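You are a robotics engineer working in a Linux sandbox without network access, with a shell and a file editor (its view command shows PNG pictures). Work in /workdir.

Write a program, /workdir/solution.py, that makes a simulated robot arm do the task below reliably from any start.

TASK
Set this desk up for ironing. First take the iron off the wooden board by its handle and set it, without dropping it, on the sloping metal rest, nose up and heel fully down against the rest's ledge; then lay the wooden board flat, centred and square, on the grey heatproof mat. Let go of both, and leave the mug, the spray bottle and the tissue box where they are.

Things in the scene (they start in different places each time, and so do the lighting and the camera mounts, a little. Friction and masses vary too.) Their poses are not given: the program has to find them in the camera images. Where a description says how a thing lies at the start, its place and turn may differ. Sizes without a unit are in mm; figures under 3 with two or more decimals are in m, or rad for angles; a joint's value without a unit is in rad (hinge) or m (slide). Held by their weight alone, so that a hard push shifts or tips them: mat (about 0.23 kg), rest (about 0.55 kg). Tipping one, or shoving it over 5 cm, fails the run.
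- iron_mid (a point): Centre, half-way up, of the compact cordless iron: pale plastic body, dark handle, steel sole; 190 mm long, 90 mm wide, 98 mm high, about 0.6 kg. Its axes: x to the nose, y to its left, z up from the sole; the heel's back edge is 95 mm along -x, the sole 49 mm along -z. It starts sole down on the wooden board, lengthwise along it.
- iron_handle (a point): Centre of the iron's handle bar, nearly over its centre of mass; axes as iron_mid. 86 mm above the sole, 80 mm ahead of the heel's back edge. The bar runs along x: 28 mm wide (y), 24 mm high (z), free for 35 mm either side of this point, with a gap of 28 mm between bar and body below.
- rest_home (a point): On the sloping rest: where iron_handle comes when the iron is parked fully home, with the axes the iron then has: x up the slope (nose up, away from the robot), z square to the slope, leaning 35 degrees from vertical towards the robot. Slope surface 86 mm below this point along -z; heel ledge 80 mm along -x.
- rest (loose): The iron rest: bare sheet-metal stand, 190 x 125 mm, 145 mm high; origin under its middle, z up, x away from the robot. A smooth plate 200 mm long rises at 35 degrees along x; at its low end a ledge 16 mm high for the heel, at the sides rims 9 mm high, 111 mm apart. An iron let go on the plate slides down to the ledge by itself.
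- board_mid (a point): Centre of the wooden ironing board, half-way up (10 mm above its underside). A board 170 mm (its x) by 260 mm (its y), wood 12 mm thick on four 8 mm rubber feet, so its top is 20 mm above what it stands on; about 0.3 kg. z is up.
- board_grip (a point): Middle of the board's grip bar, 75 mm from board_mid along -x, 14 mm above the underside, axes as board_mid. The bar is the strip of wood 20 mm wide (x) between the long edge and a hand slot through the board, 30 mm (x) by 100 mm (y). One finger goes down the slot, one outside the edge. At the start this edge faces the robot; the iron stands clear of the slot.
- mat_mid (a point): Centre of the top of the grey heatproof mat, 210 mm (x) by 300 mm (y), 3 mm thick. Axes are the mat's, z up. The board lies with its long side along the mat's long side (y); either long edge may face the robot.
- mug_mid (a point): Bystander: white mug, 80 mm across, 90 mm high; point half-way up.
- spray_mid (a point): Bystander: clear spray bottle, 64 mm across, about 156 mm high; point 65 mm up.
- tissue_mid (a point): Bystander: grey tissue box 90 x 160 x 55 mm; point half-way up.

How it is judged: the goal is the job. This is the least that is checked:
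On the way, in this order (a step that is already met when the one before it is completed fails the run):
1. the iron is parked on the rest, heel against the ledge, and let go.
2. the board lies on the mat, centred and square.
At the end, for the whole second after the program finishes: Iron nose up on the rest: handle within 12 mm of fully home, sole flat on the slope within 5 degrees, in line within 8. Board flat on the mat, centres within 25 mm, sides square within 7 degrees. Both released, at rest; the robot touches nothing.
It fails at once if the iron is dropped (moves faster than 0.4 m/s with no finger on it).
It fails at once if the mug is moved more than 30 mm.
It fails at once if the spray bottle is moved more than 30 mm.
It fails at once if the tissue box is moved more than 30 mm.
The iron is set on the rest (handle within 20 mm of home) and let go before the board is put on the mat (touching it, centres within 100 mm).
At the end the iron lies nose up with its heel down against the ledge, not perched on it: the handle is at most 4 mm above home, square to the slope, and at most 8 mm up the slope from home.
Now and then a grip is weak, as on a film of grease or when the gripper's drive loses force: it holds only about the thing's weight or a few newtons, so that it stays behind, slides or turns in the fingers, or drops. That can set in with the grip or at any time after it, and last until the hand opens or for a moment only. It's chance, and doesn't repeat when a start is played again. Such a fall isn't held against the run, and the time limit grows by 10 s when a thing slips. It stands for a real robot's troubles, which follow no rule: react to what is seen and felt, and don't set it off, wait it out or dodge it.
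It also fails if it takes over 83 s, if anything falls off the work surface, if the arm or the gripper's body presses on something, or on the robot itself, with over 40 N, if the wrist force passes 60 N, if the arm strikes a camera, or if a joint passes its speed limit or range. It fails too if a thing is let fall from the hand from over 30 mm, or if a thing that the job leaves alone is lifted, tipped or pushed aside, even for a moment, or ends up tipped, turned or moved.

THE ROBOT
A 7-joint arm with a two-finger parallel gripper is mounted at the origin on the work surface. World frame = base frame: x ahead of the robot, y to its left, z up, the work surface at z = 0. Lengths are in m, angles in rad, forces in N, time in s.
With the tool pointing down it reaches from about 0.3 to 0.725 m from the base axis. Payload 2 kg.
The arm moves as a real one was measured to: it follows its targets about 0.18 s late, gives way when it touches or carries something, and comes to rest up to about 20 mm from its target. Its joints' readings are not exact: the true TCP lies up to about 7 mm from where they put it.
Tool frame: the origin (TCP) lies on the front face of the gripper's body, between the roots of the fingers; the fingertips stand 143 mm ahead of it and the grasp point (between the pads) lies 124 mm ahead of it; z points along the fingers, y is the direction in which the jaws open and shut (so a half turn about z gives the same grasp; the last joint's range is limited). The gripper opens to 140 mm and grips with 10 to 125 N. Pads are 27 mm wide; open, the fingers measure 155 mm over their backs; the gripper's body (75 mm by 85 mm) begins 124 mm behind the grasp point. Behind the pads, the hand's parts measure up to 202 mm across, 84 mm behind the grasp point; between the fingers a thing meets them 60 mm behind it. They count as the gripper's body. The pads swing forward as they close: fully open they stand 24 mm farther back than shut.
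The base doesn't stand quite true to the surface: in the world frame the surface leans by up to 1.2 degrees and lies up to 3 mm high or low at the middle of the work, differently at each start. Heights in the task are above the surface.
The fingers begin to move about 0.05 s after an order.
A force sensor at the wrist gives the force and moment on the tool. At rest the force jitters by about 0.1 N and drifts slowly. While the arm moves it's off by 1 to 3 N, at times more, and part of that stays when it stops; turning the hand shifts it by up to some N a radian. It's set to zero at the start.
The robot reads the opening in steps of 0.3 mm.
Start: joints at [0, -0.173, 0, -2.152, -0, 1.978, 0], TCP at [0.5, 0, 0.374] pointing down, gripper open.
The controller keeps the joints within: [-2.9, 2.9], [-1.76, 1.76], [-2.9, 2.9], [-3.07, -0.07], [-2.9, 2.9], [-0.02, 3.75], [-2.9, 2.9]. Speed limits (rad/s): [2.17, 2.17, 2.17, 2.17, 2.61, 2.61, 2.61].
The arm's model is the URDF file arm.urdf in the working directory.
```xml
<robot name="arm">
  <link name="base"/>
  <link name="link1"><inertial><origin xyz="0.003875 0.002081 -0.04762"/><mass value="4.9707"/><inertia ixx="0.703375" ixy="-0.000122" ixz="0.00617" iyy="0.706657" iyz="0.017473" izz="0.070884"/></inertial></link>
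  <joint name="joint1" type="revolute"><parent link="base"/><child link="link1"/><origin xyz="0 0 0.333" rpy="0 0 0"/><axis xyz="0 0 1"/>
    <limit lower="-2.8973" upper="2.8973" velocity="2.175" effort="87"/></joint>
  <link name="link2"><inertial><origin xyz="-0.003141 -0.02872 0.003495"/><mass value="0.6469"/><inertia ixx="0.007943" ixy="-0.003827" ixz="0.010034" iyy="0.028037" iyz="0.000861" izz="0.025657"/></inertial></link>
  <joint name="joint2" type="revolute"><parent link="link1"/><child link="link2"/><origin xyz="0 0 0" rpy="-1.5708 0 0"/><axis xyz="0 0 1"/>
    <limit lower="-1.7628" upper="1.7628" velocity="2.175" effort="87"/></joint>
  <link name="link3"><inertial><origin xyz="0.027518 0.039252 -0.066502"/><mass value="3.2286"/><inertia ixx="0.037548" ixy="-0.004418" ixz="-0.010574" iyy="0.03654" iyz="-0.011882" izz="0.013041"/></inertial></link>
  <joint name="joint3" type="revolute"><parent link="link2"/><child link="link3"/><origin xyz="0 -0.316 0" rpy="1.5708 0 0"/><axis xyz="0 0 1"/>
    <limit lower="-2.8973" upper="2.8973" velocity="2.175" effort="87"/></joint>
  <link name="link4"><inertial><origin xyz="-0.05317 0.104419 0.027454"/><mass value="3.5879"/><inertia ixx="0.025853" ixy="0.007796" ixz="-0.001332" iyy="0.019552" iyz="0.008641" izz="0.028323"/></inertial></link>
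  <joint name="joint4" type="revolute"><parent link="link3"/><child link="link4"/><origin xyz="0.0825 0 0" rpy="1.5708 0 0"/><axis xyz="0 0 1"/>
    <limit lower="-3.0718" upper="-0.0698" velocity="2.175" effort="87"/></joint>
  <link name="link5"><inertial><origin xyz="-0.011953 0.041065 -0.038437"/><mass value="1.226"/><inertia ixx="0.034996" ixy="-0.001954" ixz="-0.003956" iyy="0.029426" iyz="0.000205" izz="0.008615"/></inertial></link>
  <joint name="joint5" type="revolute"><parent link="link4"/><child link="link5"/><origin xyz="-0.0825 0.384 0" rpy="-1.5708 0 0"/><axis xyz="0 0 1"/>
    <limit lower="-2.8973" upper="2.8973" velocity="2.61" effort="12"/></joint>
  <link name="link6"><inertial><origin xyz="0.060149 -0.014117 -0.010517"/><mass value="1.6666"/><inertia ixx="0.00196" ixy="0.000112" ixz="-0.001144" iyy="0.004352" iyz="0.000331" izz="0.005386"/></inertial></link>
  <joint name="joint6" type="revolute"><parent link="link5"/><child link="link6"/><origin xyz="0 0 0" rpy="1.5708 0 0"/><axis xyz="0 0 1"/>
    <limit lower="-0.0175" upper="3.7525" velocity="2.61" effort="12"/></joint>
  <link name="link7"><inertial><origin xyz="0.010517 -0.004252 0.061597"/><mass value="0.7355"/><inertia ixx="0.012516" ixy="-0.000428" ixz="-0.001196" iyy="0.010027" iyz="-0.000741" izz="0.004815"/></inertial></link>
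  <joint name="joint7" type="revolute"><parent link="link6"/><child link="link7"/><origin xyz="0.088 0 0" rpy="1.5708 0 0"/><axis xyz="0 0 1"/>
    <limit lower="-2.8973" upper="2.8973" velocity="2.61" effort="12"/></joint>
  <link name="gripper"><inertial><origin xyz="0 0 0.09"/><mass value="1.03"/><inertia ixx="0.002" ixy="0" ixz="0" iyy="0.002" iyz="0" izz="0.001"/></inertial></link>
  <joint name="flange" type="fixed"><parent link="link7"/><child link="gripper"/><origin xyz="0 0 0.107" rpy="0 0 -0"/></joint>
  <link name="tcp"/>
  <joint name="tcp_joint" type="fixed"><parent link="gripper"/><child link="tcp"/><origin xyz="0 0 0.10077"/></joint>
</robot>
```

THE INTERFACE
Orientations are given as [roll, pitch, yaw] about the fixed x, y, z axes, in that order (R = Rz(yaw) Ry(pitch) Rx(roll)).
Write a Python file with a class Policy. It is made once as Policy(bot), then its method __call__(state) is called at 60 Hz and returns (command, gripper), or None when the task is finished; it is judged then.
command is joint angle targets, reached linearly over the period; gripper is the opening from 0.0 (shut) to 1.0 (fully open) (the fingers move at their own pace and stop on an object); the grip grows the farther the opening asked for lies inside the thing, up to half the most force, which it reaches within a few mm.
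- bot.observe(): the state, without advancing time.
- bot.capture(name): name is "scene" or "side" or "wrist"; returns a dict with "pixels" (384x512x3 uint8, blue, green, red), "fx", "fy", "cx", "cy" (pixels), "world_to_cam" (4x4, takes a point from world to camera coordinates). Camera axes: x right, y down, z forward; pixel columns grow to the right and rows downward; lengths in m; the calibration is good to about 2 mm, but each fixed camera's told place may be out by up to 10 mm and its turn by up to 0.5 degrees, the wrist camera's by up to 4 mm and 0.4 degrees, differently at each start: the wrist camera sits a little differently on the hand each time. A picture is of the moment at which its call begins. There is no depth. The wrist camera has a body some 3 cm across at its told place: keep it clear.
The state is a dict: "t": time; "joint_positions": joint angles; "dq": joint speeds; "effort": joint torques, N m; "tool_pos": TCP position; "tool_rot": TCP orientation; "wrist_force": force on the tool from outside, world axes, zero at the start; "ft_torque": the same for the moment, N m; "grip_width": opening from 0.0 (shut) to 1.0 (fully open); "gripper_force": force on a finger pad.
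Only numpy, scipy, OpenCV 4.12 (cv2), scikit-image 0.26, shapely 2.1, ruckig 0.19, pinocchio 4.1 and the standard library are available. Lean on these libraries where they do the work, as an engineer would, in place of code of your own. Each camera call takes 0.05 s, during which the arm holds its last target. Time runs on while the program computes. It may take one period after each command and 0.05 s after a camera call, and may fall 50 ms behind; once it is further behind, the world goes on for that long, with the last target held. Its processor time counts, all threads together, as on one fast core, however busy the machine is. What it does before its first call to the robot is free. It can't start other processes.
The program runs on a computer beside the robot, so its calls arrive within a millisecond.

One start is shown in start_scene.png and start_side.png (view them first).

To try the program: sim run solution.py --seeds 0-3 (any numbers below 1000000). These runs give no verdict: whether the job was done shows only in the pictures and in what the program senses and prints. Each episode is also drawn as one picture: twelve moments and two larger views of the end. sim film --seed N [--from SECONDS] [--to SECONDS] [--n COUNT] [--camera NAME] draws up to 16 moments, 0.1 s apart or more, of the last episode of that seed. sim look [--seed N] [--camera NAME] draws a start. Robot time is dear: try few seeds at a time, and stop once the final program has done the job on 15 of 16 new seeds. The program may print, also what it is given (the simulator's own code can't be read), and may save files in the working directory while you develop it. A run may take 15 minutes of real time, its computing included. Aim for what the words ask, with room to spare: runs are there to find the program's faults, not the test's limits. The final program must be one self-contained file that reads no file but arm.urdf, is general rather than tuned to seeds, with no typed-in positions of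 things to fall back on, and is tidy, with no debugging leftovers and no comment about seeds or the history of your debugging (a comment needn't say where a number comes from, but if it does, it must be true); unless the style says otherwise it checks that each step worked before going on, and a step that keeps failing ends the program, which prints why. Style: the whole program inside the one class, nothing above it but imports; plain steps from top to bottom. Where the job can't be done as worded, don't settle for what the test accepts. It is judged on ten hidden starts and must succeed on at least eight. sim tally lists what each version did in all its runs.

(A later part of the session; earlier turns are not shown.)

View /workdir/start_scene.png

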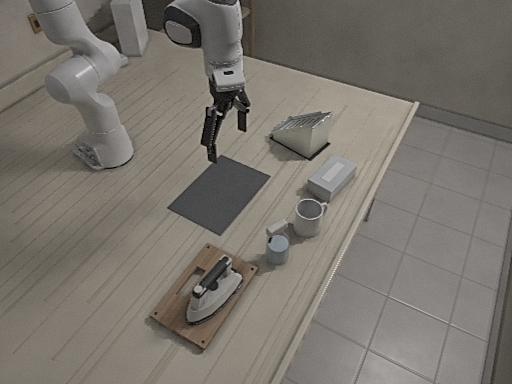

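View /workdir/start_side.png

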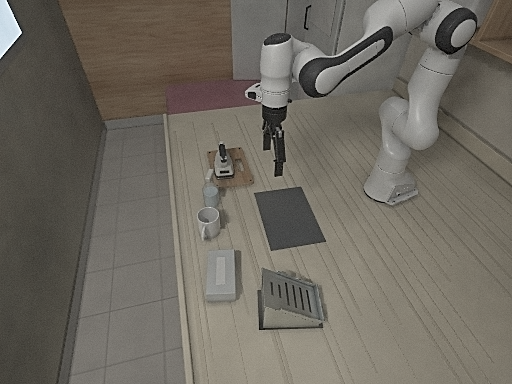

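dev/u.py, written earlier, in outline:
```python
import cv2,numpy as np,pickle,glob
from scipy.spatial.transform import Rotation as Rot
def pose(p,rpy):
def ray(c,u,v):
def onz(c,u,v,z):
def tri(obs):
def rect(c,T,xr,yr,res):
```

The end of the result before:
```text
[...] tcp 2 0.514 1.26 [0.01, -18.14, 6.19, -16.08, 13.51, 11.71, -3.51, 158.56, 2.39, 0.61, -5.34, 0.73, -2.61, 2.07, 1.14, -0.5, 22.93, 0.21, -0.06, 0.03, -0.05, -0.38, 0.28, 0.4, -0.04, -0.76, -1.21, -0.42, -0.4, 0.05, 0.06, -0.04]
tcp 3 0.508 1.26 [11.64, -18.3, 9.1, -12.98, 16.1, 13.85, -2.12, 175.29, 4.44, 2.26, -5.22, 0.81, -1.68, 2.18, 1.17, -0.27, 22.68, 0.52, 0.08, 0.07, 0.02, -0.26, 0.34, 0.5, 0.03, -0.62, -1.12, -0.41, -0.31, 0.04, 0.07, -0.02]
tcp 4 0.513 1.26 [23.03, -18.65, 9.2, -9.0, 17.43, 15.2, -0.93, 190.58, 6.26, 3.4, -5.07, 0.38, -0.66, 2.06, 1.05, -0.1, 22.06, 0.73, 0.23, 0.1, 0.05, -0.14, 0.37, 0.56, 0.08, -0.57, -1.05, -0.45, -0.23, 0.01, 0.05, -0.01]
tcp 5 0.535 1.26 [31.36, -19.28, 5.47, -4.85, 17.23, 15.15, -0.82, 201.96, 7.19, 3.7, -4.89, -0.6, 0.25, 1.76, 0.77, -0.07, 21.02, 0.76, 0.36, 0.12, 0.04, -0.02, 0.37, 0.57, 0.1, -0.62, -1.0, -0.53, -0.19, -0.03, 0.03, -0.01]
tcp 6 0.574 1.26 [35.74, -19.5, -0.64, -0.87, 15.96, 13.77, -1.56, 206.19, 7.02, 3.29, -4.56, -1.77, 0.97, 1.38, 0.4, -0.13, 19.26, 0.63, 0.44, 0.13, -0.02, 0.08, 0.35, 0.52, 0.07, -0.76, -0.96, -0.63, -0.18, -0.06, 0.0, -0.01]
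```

```bash
cd /workdir/dev; cat > dyn.py <<'E'
from u import *
import pinocchio as pin
m=pin.buildModelFromUrdf('../arm.urdf');d=m.createData();f=m.getFrameId('flange')
KQ=np.array([40,30,50,25,35,25,10.]);DQ=np.array([4,6,5,5,3,2,1.])
class Arm:
    def __init__(s,q,x):
        s.q=q.copy();s.v=np.zeros(7);s.x=x;s.buf=[q.copy()]*40;s.last=q.copy();s.F=np.zeros(3)
    def step(s,c):
        x=s.x;h=1/180
        M=pin.crba(m,d,s.q).copy();M=np.triu(M)+np.triu(M,1).T+np.eye(7)*x[0]
        J=pin.computeFrameJacobian(m,d,s.q,f,pin.LOCAL_WORLD_ALIGNED);Jt=J[:3].T@J[:3];Jr=J[3:].T@J[3:]
        K=np.diag(KQ)*x[1]+Jt*x[2]*400+Jr*15*x[3];D=np.diag(DQ)*x[4]+Jt*37*x[5]+Jr*2*x[6]
        b=pin.nonLinearEffects(m,d,s.q,s.v).copy()-pin.computeGeneralizedGravity(m,d,s.q)
        for k in range(3):
            s.buf.append(s.last+(c-s.last)*(k+1)/3);n=x[7]*18;i=int(n);cc=s.buf[-1-i]*(1-n+i)+s.buf[-2-i]*(n-i)
            tau=K@(cc-s.q)-b+J[:3].T@s.F;v=s.v
            for it in range(3):
                v=np.linalg.solve(M+h*(D+np.diag(x[8:15]/np.maximum(abs(v),.004))),M@s.v+h*tau)
            s.v=v;s.q=s.q+h*v
        s.last=c;s.buf=s.buf[-40:];return s.q
if __name__=='__main__':
    from scipy.optimize import least_squares
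    L=[]
    for g,k,T in (('s_*',1,(0,9)),('o_*',2,(0,8.4)),('o_*',2,(13.3,24))):
        p,l=pickle.load(open(sorted(glob.glob('../data/'+g))[0],'rb'))
        t0=np.array([x[0]['t'] for x in l]);t=np.arange(*T,1/60);idx=np.searchsorted(t0,t+1e-3)-1
        L.append((np.array([np.interp(t+1/60,t0,x) for x in np.array([x[0]['joint_positions'] for x in l]).T]).T,np.array([l[i][k] for i in idx])))
    def res(x):
        r=[]
        for q,c in L:
            a=Arm(q[0],x);r.append(np.array([a.step(k) for k in c])-q)
        return np.concatenate(r).ravel()
    x=np.array([.1,1,1,1,1,1,1,.3,.6,.8,.6,.8,.5,.5,.3]);print(res(x).std())
    o=least_squares(res,x,bounds=(0,[2]+[4]*6+[2]+[4]*7),diff_step=1e-2,max_nfev=14);print(o.x.round(3).tolist(),o.fun.reshape(-1,7).std(0));np.save('dyn.npy',o.x)
E
time OMP_NUM_THREADS=1 python3 dyn.py
```

```text
0.0226255060455163
[0.041, 0.65, 0.752, 0.62, 0.758, 0.839, 0.656, 0.665, 0.601, 0.655, 0.428, 0.794, 0.475, 0.536, 0.289] [0.0022 0.003  0.0018 0.0041 0.0022 0.0031 0.0028]

real	1m15.556s
user	1m15.341s
sys	0m0.155s
```

```bash
cd /workdir/dev; cat > tune.py <<'E'
from dyn import *
from collections import deque
from multiprocessing import Pool
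x=np.load('dyn.npy');ft=m.getFrameId('tcp');H=np.diag([1.,-1,-1,1]);H[2,3]=.124
def fk(q): pin.framesForwardKinematics(m,d,q);return d.oMf[ft].homogeneous@H
def ik(T,q):
    q=q.copy()
    for i in range(3):
        pin.framesForwardKinematics(m,d,q);A=d.oMf[ft].homogeneous;e=np.r_[T[:3,3]-A[:3,3],pin.log3(T[:3,:3]@A[:3,:3].T)]
        J=pin.computeFrameJacobian(m,d,q,ft,pin.LOCAL_WORLD_ALIGNED);Ji=J.T@np.linalg.inv(J@J.T+1e-4*np.eye(6));n=np.zeros(7);n[2]=-.02*q[2];q+=Ji@e+n-Ji@J@n
    return q
q0=np.array([0,-.173,0,-2.152,0,1.978,0]);ref=np.array([.5,0,.25,0,0,0]);Q=[];ends=[];q=q0;slow=[]
for v,T in [([.62,0,.42,0,0,0],1.5),([.55,.35,.25,0,-.5,-.2],2),([.6,-.25,.22,0,0,-1],2.5),([.6,-.25,.11,0,0,-1],1.5),([.6,-.25,.15,0,0,-1],1),([.48,0,.15,0,0,-.2],2),([.48,.37,.2,0,-.6,-.2],2),([.5,.365,.16,0,-.6,-.2],2),([.45,-.25,.15,0,0,1],3),([.45,-.25,.03,0,0,1],2)]:
    n=int(T*60);v=np.array(v)
    for i in range(1,n+40):
        u=min(i/n,1);r=ref+(v-ref)*u**3*(10-15*u+6*u*u);q=ik(pose(r[:3],r[3:])@np.linalg.inv(H),q);Q.append(q);slow.append(np.linalg.norm(v-ref)<.13)
    ref=v;ends.append(len(Q)-1)
slow=np.array(slow);ends=np.array(ends)
def run(a):
    kp,ki,lead,ff,n,cart=a;A=Arm(q0,x);hist=deque([q0]*n,n);I=0;E=[];q=q0;last=q0;R=[]
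    for qr in Q:
        hist.append(qr);e=hist[0]-q;I=I+ki*e/60;v=(qr-last)*60;last=qr
        J=pin.computeFrameJacobian(m,d,qr,f,pin.LOCAL_WORLD_ALIGNED)
        if cart:
            K=np.diag(KQ)*x[1]+J.T@np.diag([300]*3+[9]*3)@J;fr=np.linalg.solve(K,x[8:]*np.tanh(v/.02))
        else: fr=np.array([.012,.016,.013,.02,.017,.028,.02])*np.tanh(v/.02)
        q=A.step(qr+kp*e+I+lead*v+ff*fr);T=fk(q);U=fk(hist[0]);E.append(T[:3,3]-U[:3,3]);R.append(np.linalg.norm(pin.log3(T[:3,:3]@U[:3,:3].T)))
    E=np.linalg.norm(E,axis=1)*1e3;R=np.array(R)
    return a,E[ends].mean().round(2),E[ends].max().round(2),E[slow].mean().round(2),E[slow].max().round(2),E.max().round(1),(R[ends].max()*1e3).round(1)
import itertools
with Pool(4) as P: r=P.map(run,[(1,4,0,0,12,0)]+list(itertools.product([0,.3,.6],[1,2,3],[0],[0,.6,1],[10,12,14],[0,1])))
print(r[0])
for k in sorted(r,key=lambda k:k[1]+k[3])[:16]:print(k[0],*k[1:])
print()
for k in sorted([k for k in r if not k[0][5]],key=lambda k:k[1]+k[3])[:5]:print(k[0],*k[1:])
for k in sorted([k for k in r if not k[0][3]],key=lambda k:k[1]+k[3])[:5]:print(k[0],*k[1:])
E
time OMP_NUM_THREADS=1 python3 tune.py
```

```bash
cd /workdir/dev; python3 -c "
from u import *
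p,l=pickle.load(open(sorted(glob.glob('../data/o_*'))[0],'rb'))
def crop(i,x,y,w=256,h=256,s=4):
    im=cv2.resize(p[i]['pixels'][y:y+h,x:x+w],None,fx=s,fy=s,interpolation=cv2.INTER_CUBIC);return im
cv2.imwrite('../m0.png',np.vstack([np.hstack([crop(6,128,0),crop(7,128,40)]),np.hstack([crop(8,128,20),crop(11,128,70)])]))
cv2.imwrite('../m2.png',np.vstack([np.hstack([crop(2,128,0),crop(3,128,0)]),np.hstack([crop(4,160,80),crop(10,128,30)])]))
"
```

View /workdir/m0.png

View /workdir/m2.png

```text
((1, 4, 0, 0, 12, 0), np.float64(2.53), np.float64(4.5), np.float64(2.61), np.float64(6.9), np.float64(14.7), np.float64(14.2))
(0.6, 3, 0, 0.6, 14, 1) 1.66 3.08 2.06 5.39 14.0 6.8
(0.6, 3, 0, 0, 14, 0) 1.58 3.29 2.2 7.02 14.2 11.6
(0.6, 3, 0, 0, 14, 1) 1.58 3.29 2.2 7.02 14.2 11.6
(0.6, 1, 0, 1, 12, 1) 2.26 3.99 1.73 3.47 13.1 8.1
(0.6, 3, 0, 1, 14, 1) 1.97 2.89 2.13 5.34 13.9 7.2
(0.6, 2, 0, 0, 14, 0) 2.08 4.19 2.09 5.82 14.8 12.7
(0.6, 2, 0, 0, 14, 1) 2.08 4.19 2.09 5.82 14.8 12.7
(0.6, 1, 0, 0.6, 12, 1) 2.39 4.13 2.02 4.2 13.7 13.1
(0.6, 3, 0, 0.6, 12, 1) 2.07 4.7 2.35 5.69 13.5 7.6
(0.6, 2, 0, 0.6, 12, 1) 2.28 4.56 2.19 4.98 12.6 8.3
(0.6, 3, 0, 1, 12, 1) 2.21 5.45 2.26 5.75 12.5 6.0
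(0.6, 2, 0, 0.6, 14, 1) 2.36 4.24 2.13 5.14 14.9 8.9
(0.6, 2, 0, 1, 12, 1) 2.45 4.96 2.05 4.55 11.7 7.5
(0.6, 3, 0, 1, 10, 1) 2.06 4.18 2.49 6.53 15.6 10.0
(0.6, 1, 0, 0, 12, 0) 2.3 4.09 2.33 6.63 14.8 13.5
(0.6, 1, 0, 0, 12, 1) 2.3 4.09 2.33 6.63 14.8 13.5

(0.6, 3, 0, 0, 14, 0) 1.58 3.29 2.2 7.02 14.2 11.6
(0.6, 2, 0, 0, 14, 0) 2.08 4.19 2.09 5.82 14.8 12.7
(0.6, 1, 0, 0, 12, 0) 2.3 4.09 2.33 6.63 14.8 13.5
(0.6, 2, 0, 0, 12, 0) 2.23 4.09 2.44 6.16 15.2 14.7
(0.6, 3, 0, 0, 12, 0) 2.28 4.56 2.65 7.71 15.3 13.0
(0.6, 3, 0, 0, 14, 0) 1.58 3.29 2.2 7.02 14.2 11.6
(0.6, 3, 0, 0, 14, 1) 1.58 3.29 2.2 7.02 14.2 11.6
(0.6, 2, 0, 0, 14, 0) 2.08 4.19 2.09 5.82 14.8 12.7
(0.6, 2, 0, 0, 14, 1) 2.08 4.19 2.09 5.82 14.8 12.7
(0.6, 1, 0, 0, 12, 0) 2.3 4.09 2.33 6.63 14.8 13.5

real	0m25.110s
user	1m30.307s
sys	0m0.193s
```

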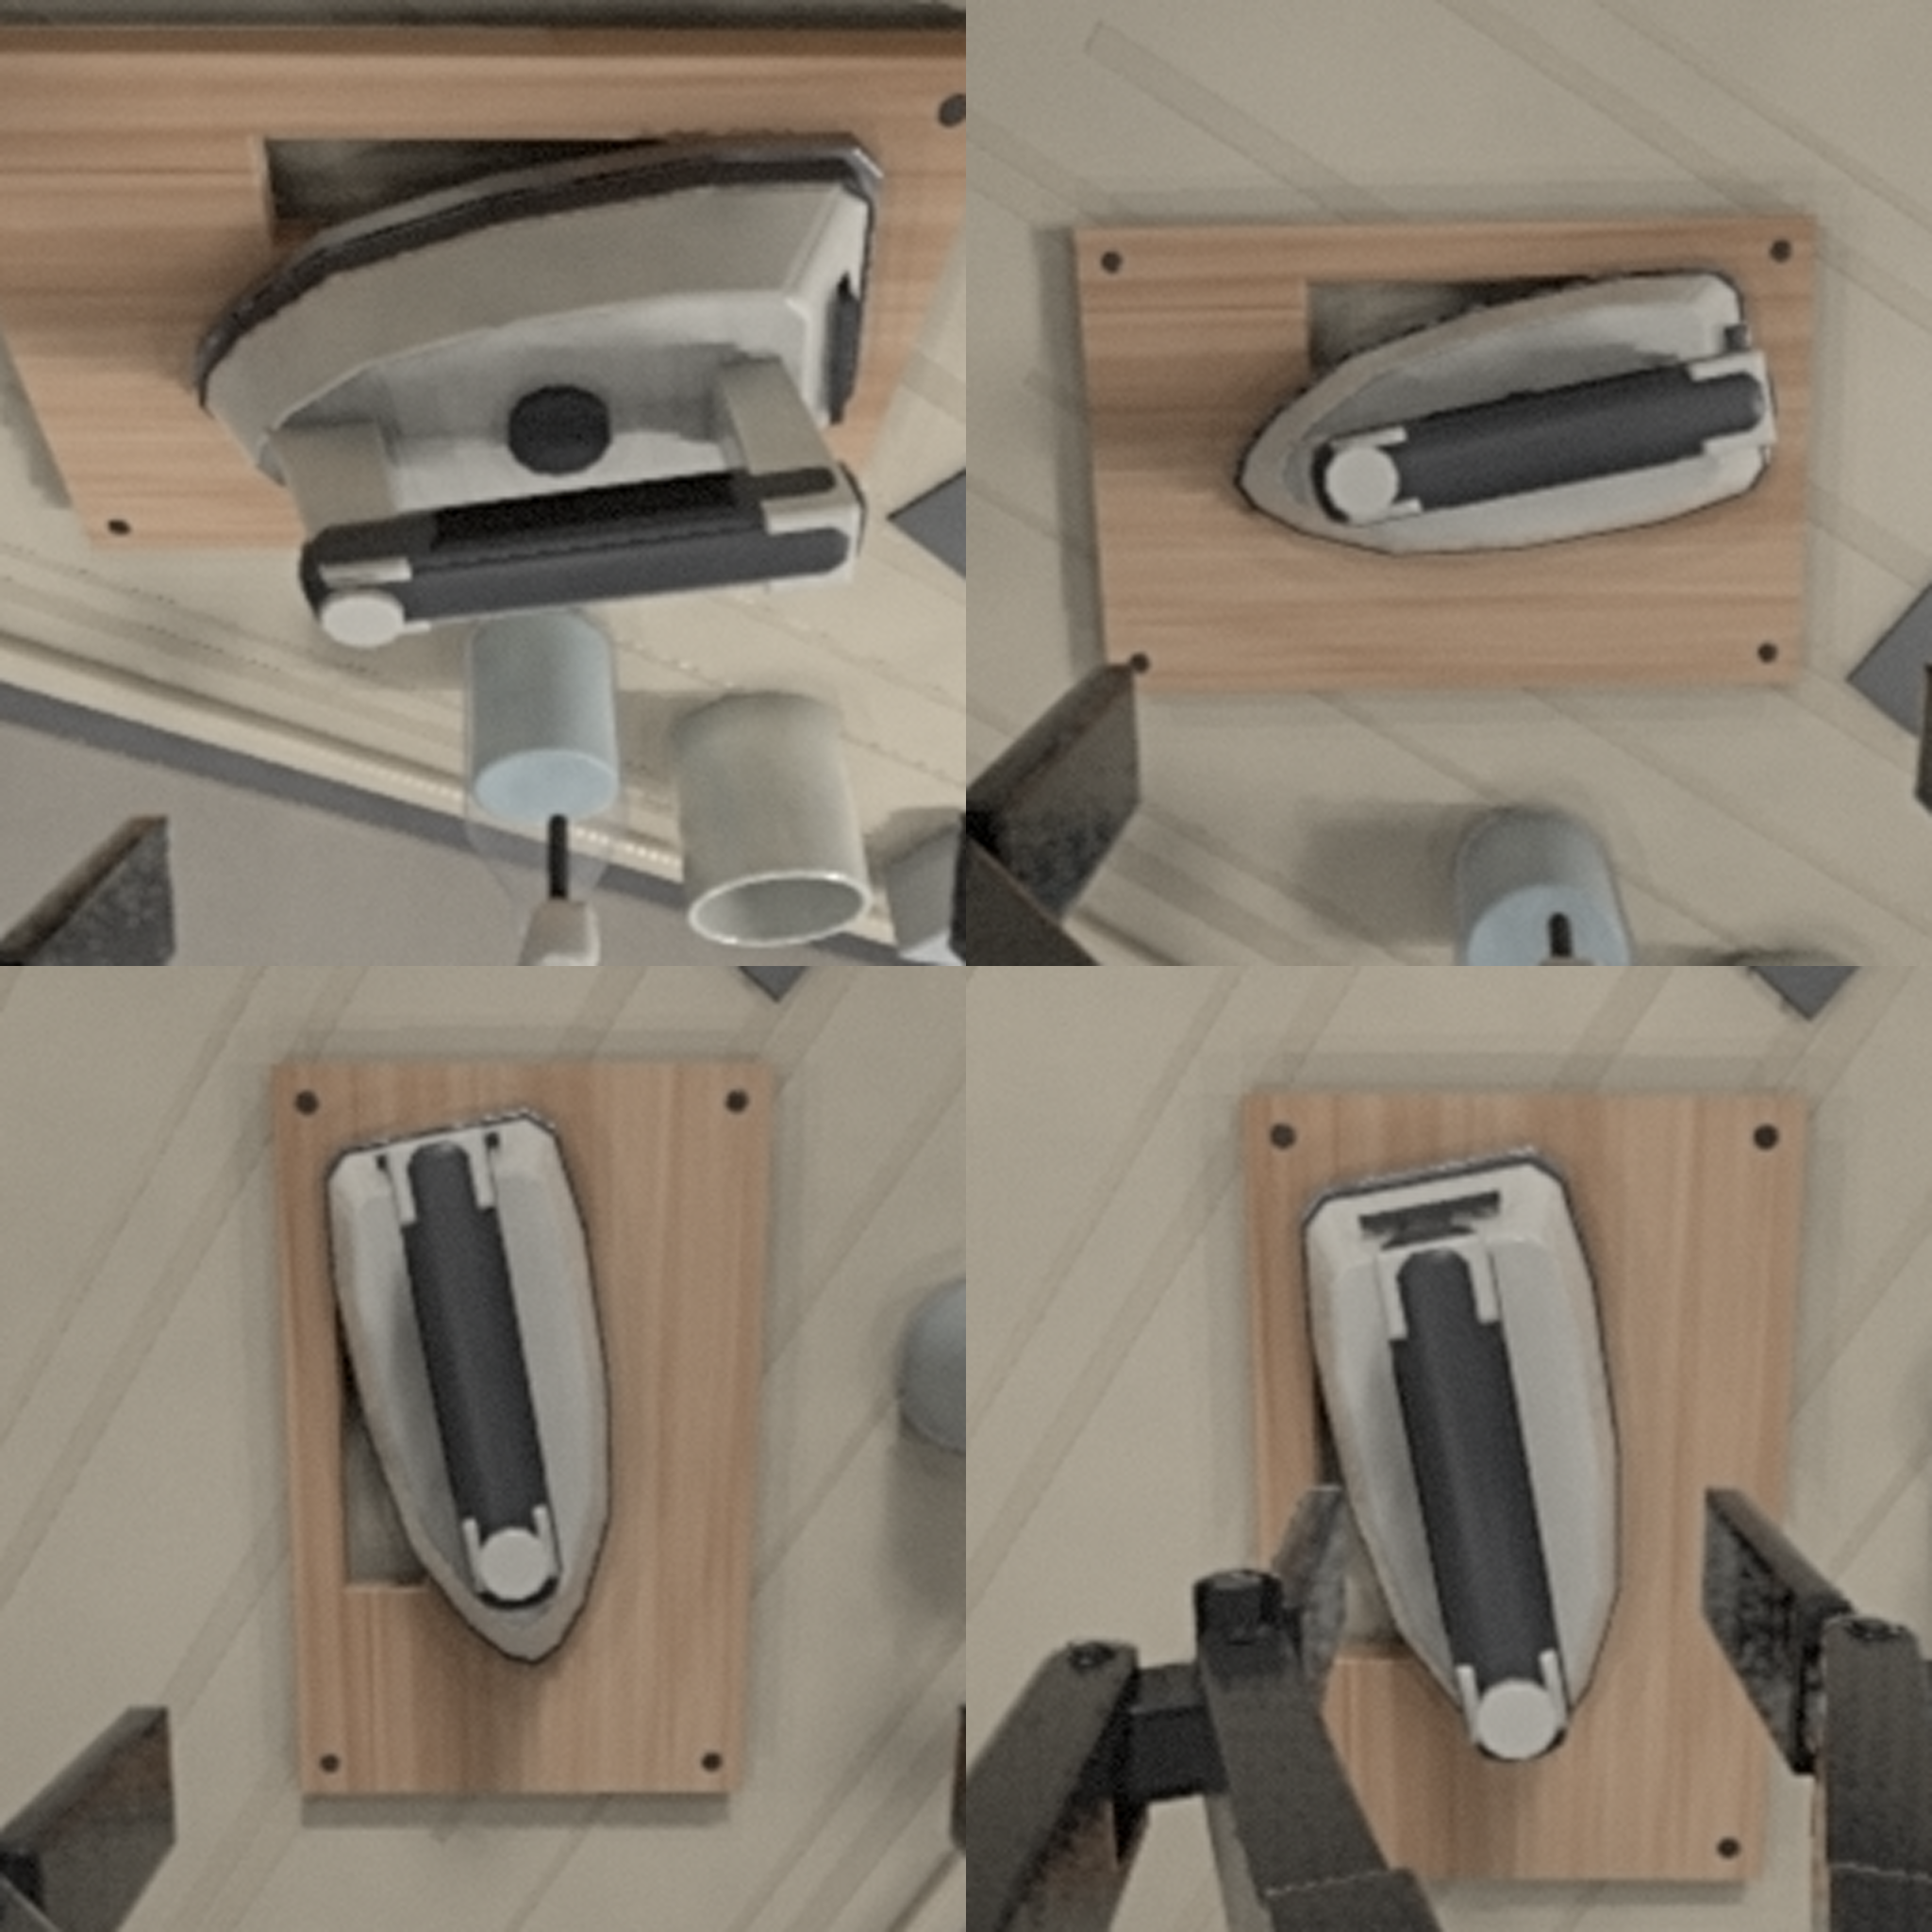

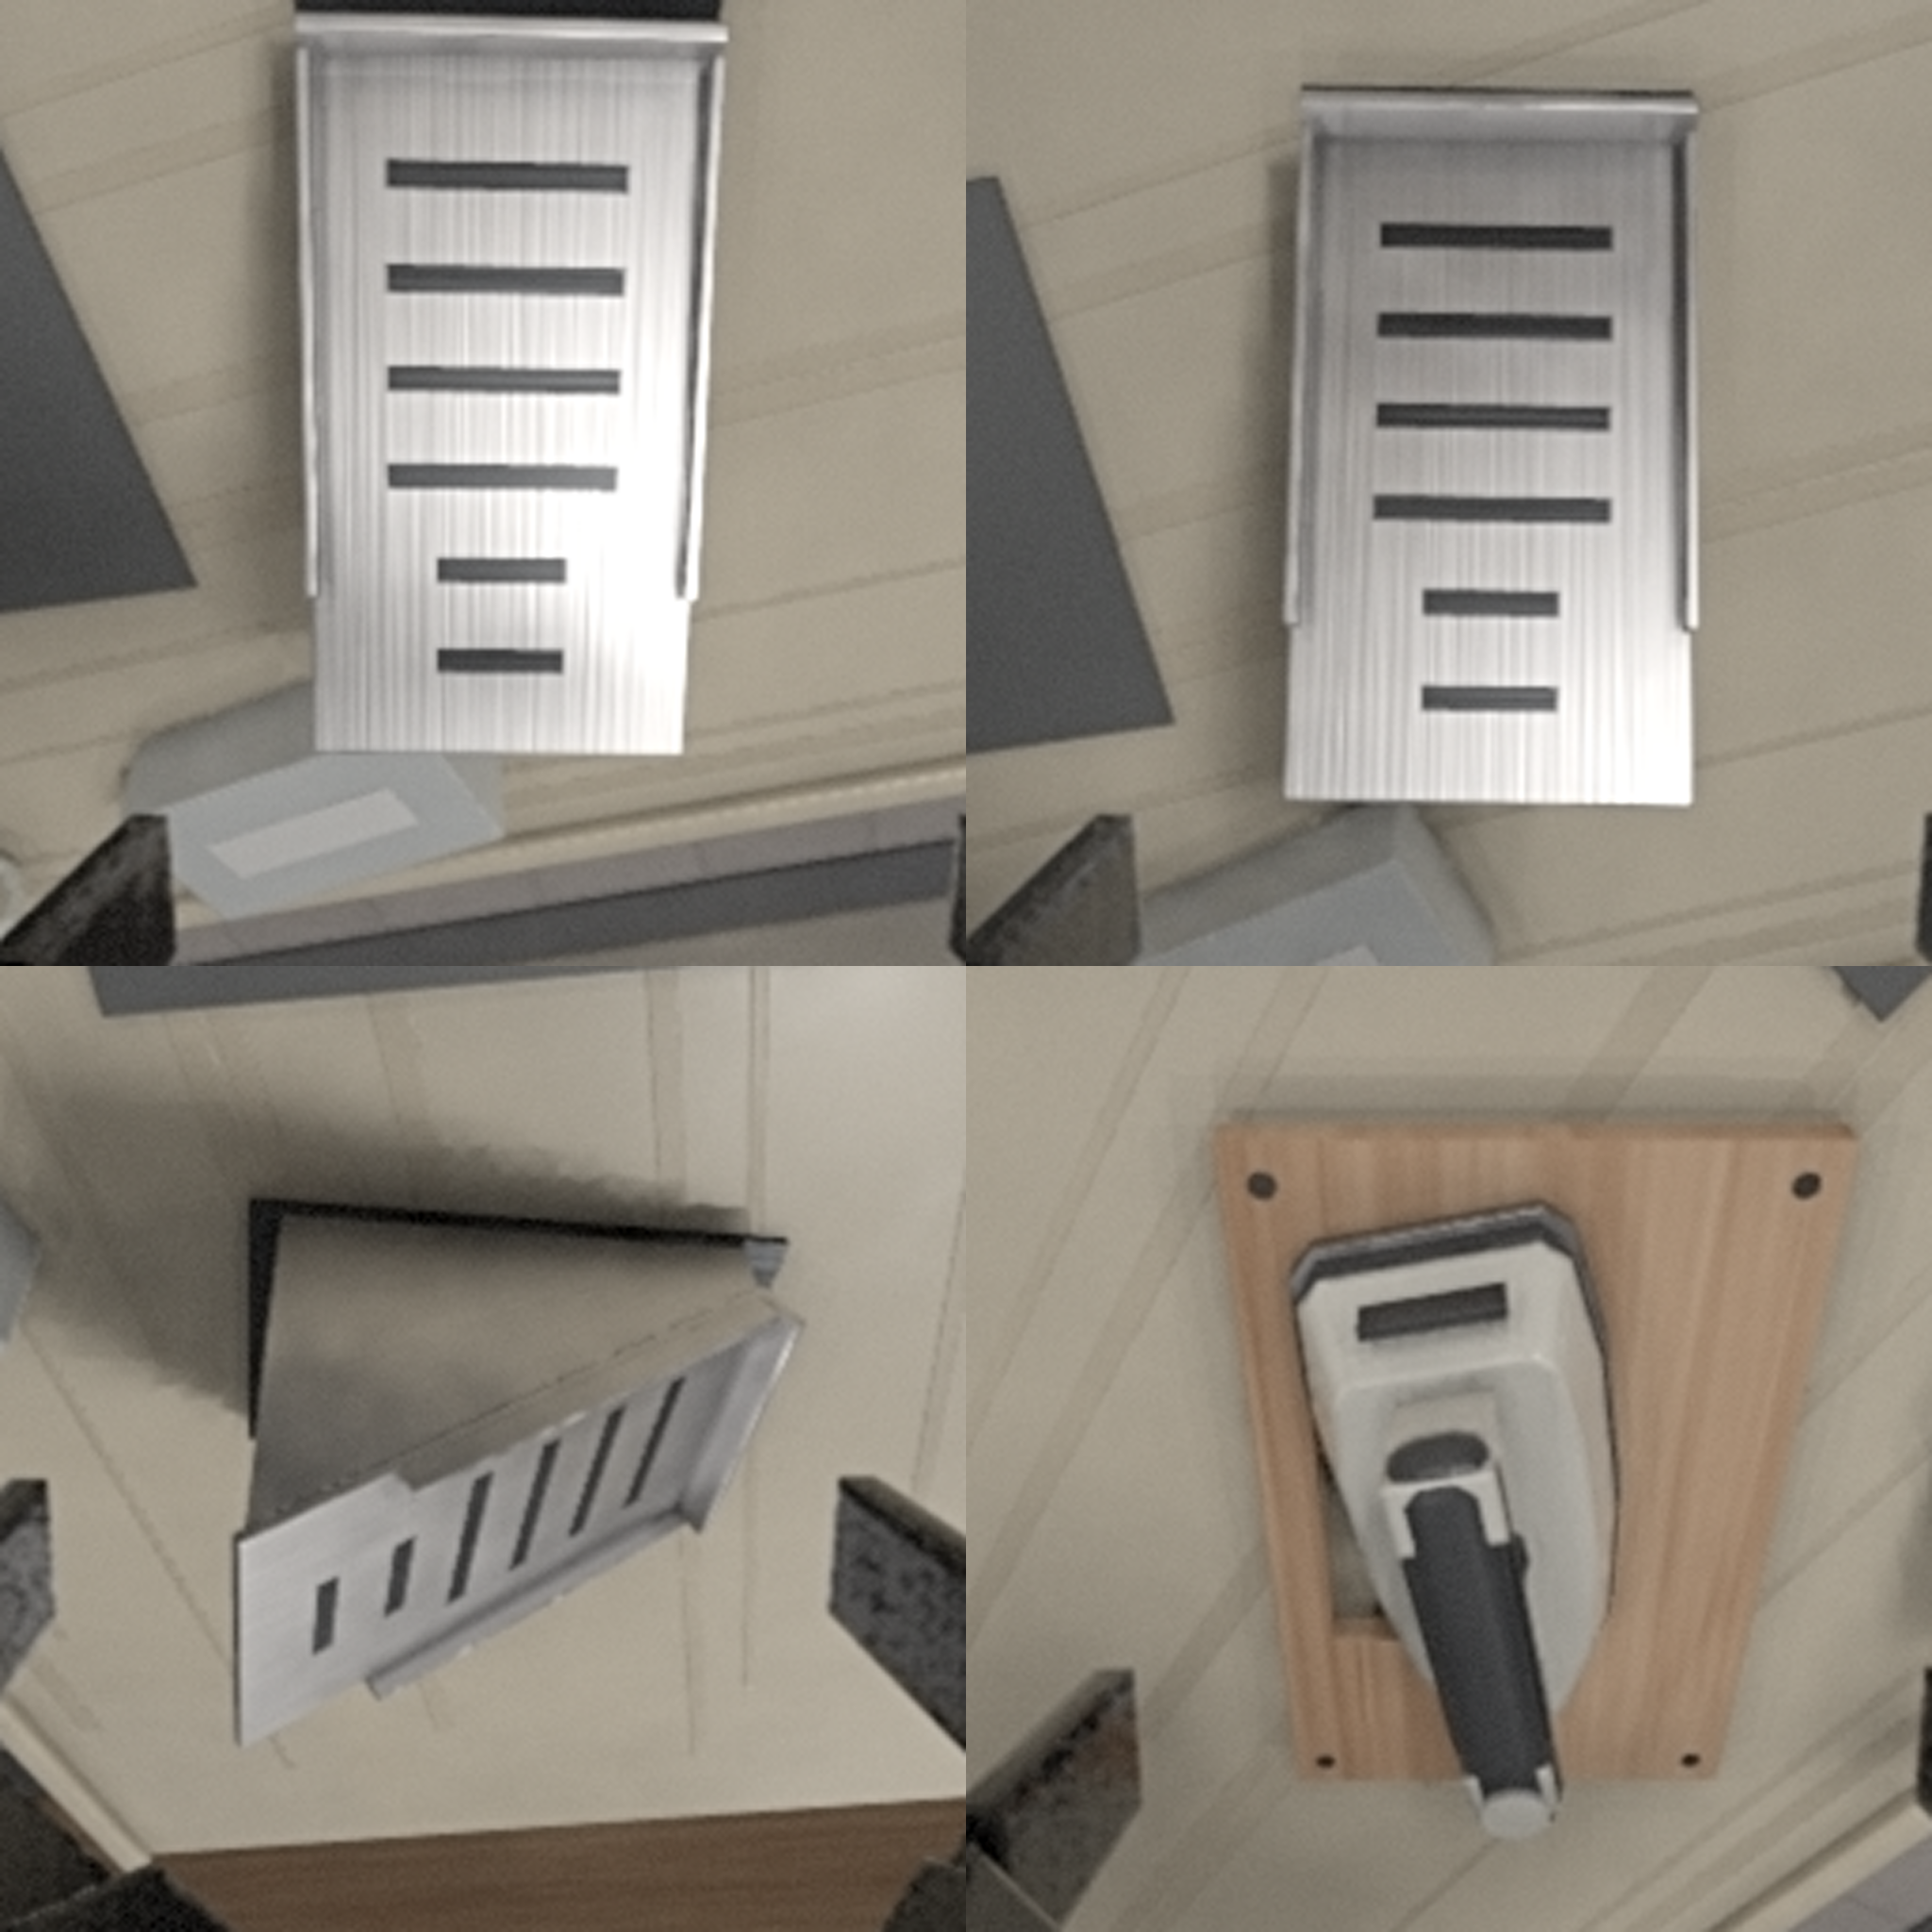

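```bash
cd /workdir/dev; cat > meas.py <<'E'
from u import *
p,l=pickle.load(open(sorted(glob.glob('../data/o_*'))[0],'rb'))
off={6:(128,0),7:(128,40),8:(128,20),11:(128,70),2:(128,0),3:(128,0),4:(160,80),10:(128,30)}
def F(i,u,v): return p[i],off[i][0]+(u%966)/3.7734-.5,off[i][1]+(v%966)/3.7734-.5
def T(*a): return tri([F(*x) for x in a])
dots=[T((7,1111,262),(8,330,1762),(10,1325,1760)),T((7,1780,250),(8,306,1102),(10,1262,1185),(6,953,110),(11,1282,1136)),T((7,1767,652),(8,737,1101),(10,1805,1185),(11,1765,1136)),T((7,1139,662),(8,711,1761),(10,1690,1759),(6,119,526),(11,1728,1847))]
print(np.array(dots))
cap=T((6,361,620),(7,1361,481),(8,515,1563),(11,1517,1719),(10,1515,1812))
nose=T((6,204,392),(7,1243,484),(8,531,1657))
h1=T((7,1717,277),(8,345,1157),(11,1326,1201),(10,1321,1282),(6,838,185));h2=T((8,526,1121),(11,1532,1163),(10,1542,1241))
print(cap,nose,h1,h2)
mid=(h1+h2)/2;d=nose-mid;yaw=np.arctan2(d[1],d[0]);z=np.mean(dots,0)[2]
print('yaw',yaw)
s1=T((10,1312,1243),(6,855,150),(11,1320,1191));s2=T((10,1541,1203),(11,1534,1150))
o=(s1+s2)/2;o[2]=z;A=pose(o,[0,0,yaw]);A=A@pose([.08,0,.086],[0,0,0]);Ai=np.linalg.inv(A);np.save('ironA.npy',A)
L=lambda x:((Ai@np.r_[x,1])[:3]*1000).round(1)
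for n,x in dict(cap=cap,nose=nose,h1=h1,h2=h2,s1=s1,s2=s2,
 ventTL=T((11,1360,1217),(10,1357,1309),(6,848,272)),ventTR=T((11,1500,1192),(10,1505,1283)),ventBL=T((10,1359,1342),(6,832,295)),
 rearL=T((8,402,1224),(11,1392,1341),(7,1690,365),(10,1404,1557)),rearR=T((8,496,1205),(11,1503,1320),(7,1702,453)),
 tip=T((8,437,1143),(11,1432,1249),(7,1764,400),(6,848,548),(10,1441,1488)),
 frontL=T((8,470,1519),(11,1463,1666),(7,1404,434),(6,410,570)),frontR=T((8,542,1505),(11,1552,1651),(7,1420,505))).items(): print(n,L(x))
def onp(i,u,v,A,z):
    o,d=ray(*F(i,u,v));B=np.linalg.inv(A);o=(B@np.r_[o,1])[:3];d=B[:3,:3]@d;return ((o+d*(z-o[2])/d[2])*1000).round(1)
im=[rect(p[i],A@pose([0,0,zz],[0,0,0]),(-.1,.13),(-.06,.06),.00025) for zz in (-.072,.010) for i in (7,8,11)]
for k in im:
    for x in range(0,920,40): cv2.line(k,(x,0),(x,480),(0,255,0) if x==400 else (0,120,0),1)
    for y in range(0,480,40): cv2.line(k,(0,y),(920,y),(0,255,0) if y==240 else (0,120,0),1)
cv2.imwrite('../m0.png',np.hstack([np.vstack(im[:3]),np.vstack(im[3:])]))
print('REST')
S=[T((2,387,173),(3,1381,235),(4,682,1380)),T((2,628,178),(3,1612,238),(4,632,1505)),T((2,438,659),(3,1423,697),(4,330,1580)),T((2,563,661),(3,1557,699),(4,321,1651))]
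print(np.array(S));a=(S[0]+S[1])/2;b=(S[2]+S[3])/2;d=b-a;print(np.linalg.norm(d),np.degrees(np.arctan2(d[2],np.hypot(*d[:2]))))
yaw=np.arctan2(d[1],d[0]);B=pose(a,[0,-np.radians(35),yaw]);Bi=np.linalg.inv(B);L=lambda x:((Bi@np.r_[x,1])[:3]*1000).round(1)
print('top',L(T((2,316,750),(3,1286,799),(4,240,1540))),L(T((2,683,754),(3,1691,804),(4,243,1747))))
print('base',L(T((3,1302,87),(4,787,1240))),T((3,1302,87),(4,787,1240)), onz(*F(4,251,1199),.004))
print('ledge root',L(T((2,702,60),(3,1674,140),(4,680,1513))),'ledge top',L(T((2,298,29),(3,1303,104),(4,803,1322))))
im=[rect(p[i],B,(-.06,.18),(-.07,.07),.00025) for i in (2,3,4)]
for k in im:
    for x in range(0,960,40): cv2.line(k,(x,0),(x,560),(0,255,0) if x==240 else (0,120,0),1)
    for y in range(0,560,40): cv2.line(k,(0,y),(960,y),(0,255,0) if y==280 else (0,120,0),1)
cv2.imwrite('../m2.png',np.vstack(im));print(B)
E
python3 meas.py
```

View /workdir/m0.png

View /workdir/m2.png

```text
[[ 0.6278 -0.3854  0.0199]
 [ 0.4948 -0.1896  0.0212]
 [ 0.6156 -0.1065  0.0205]
 [ 0.7493 -0.3028  0.0209]]
[ 0.6317 -0.2681  0.1213] [ 0.6667 -0.305   0.0348] [ 0.5183 -0.2006  0.0304] [ 0.5607 -0.1548  0.0352]
yaw -0.7858351045146714
cap [53.4  0.  14.7]
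nose [104.3  -1.3 -71.8]
h1 [-74.5 -32.4 -76.3]
h2 [-76.8  29.9 -71.4]
s1 [-79.  -32.9 -89.3]
s2 [-81.   32.9 -85.4]
ventTL [-71.2 -19.9 -59.8]
ventTR [-70.5  20.2 -63.2]
ventBL [-66.3 -19.7 -52. ]
rearL [-42.1 -12.4  10.8]
rearR [-41.9  12.4  12. ]
tip [-60.9   0.6  10.8]
frontL [ 39.1 -10.7  11.4]
frontR [38.8 10.2 13.6]
REST
[[0.4927 0.3745 0.0581]
 [0.5119 0.441  0.0581]
 [0.6058 0.358  0.1389]
 [0.6167 0.3952 0.1395]]
0.1393213154524954 35.59527178260176
top [168.4 -57.9   0. ] [168.6  57.8   1.4]
base [-56.4 -61.9 -16. ] [0.4497 0.3585 0.0127] [0.6321 0.315  0.004 ]
ledge root [-28.9  53.2   4. ] ledge top [-32.8 -57.4  13.2]
[[ 0.7875  0.2751 -0.5514  0.5023]
 [-0.2254  0.9614  0.1578  0.4078]
 [ 0.5736  0.      0.8192  0.0581]
 [ 0.      0.      0.      1.    ]]
```

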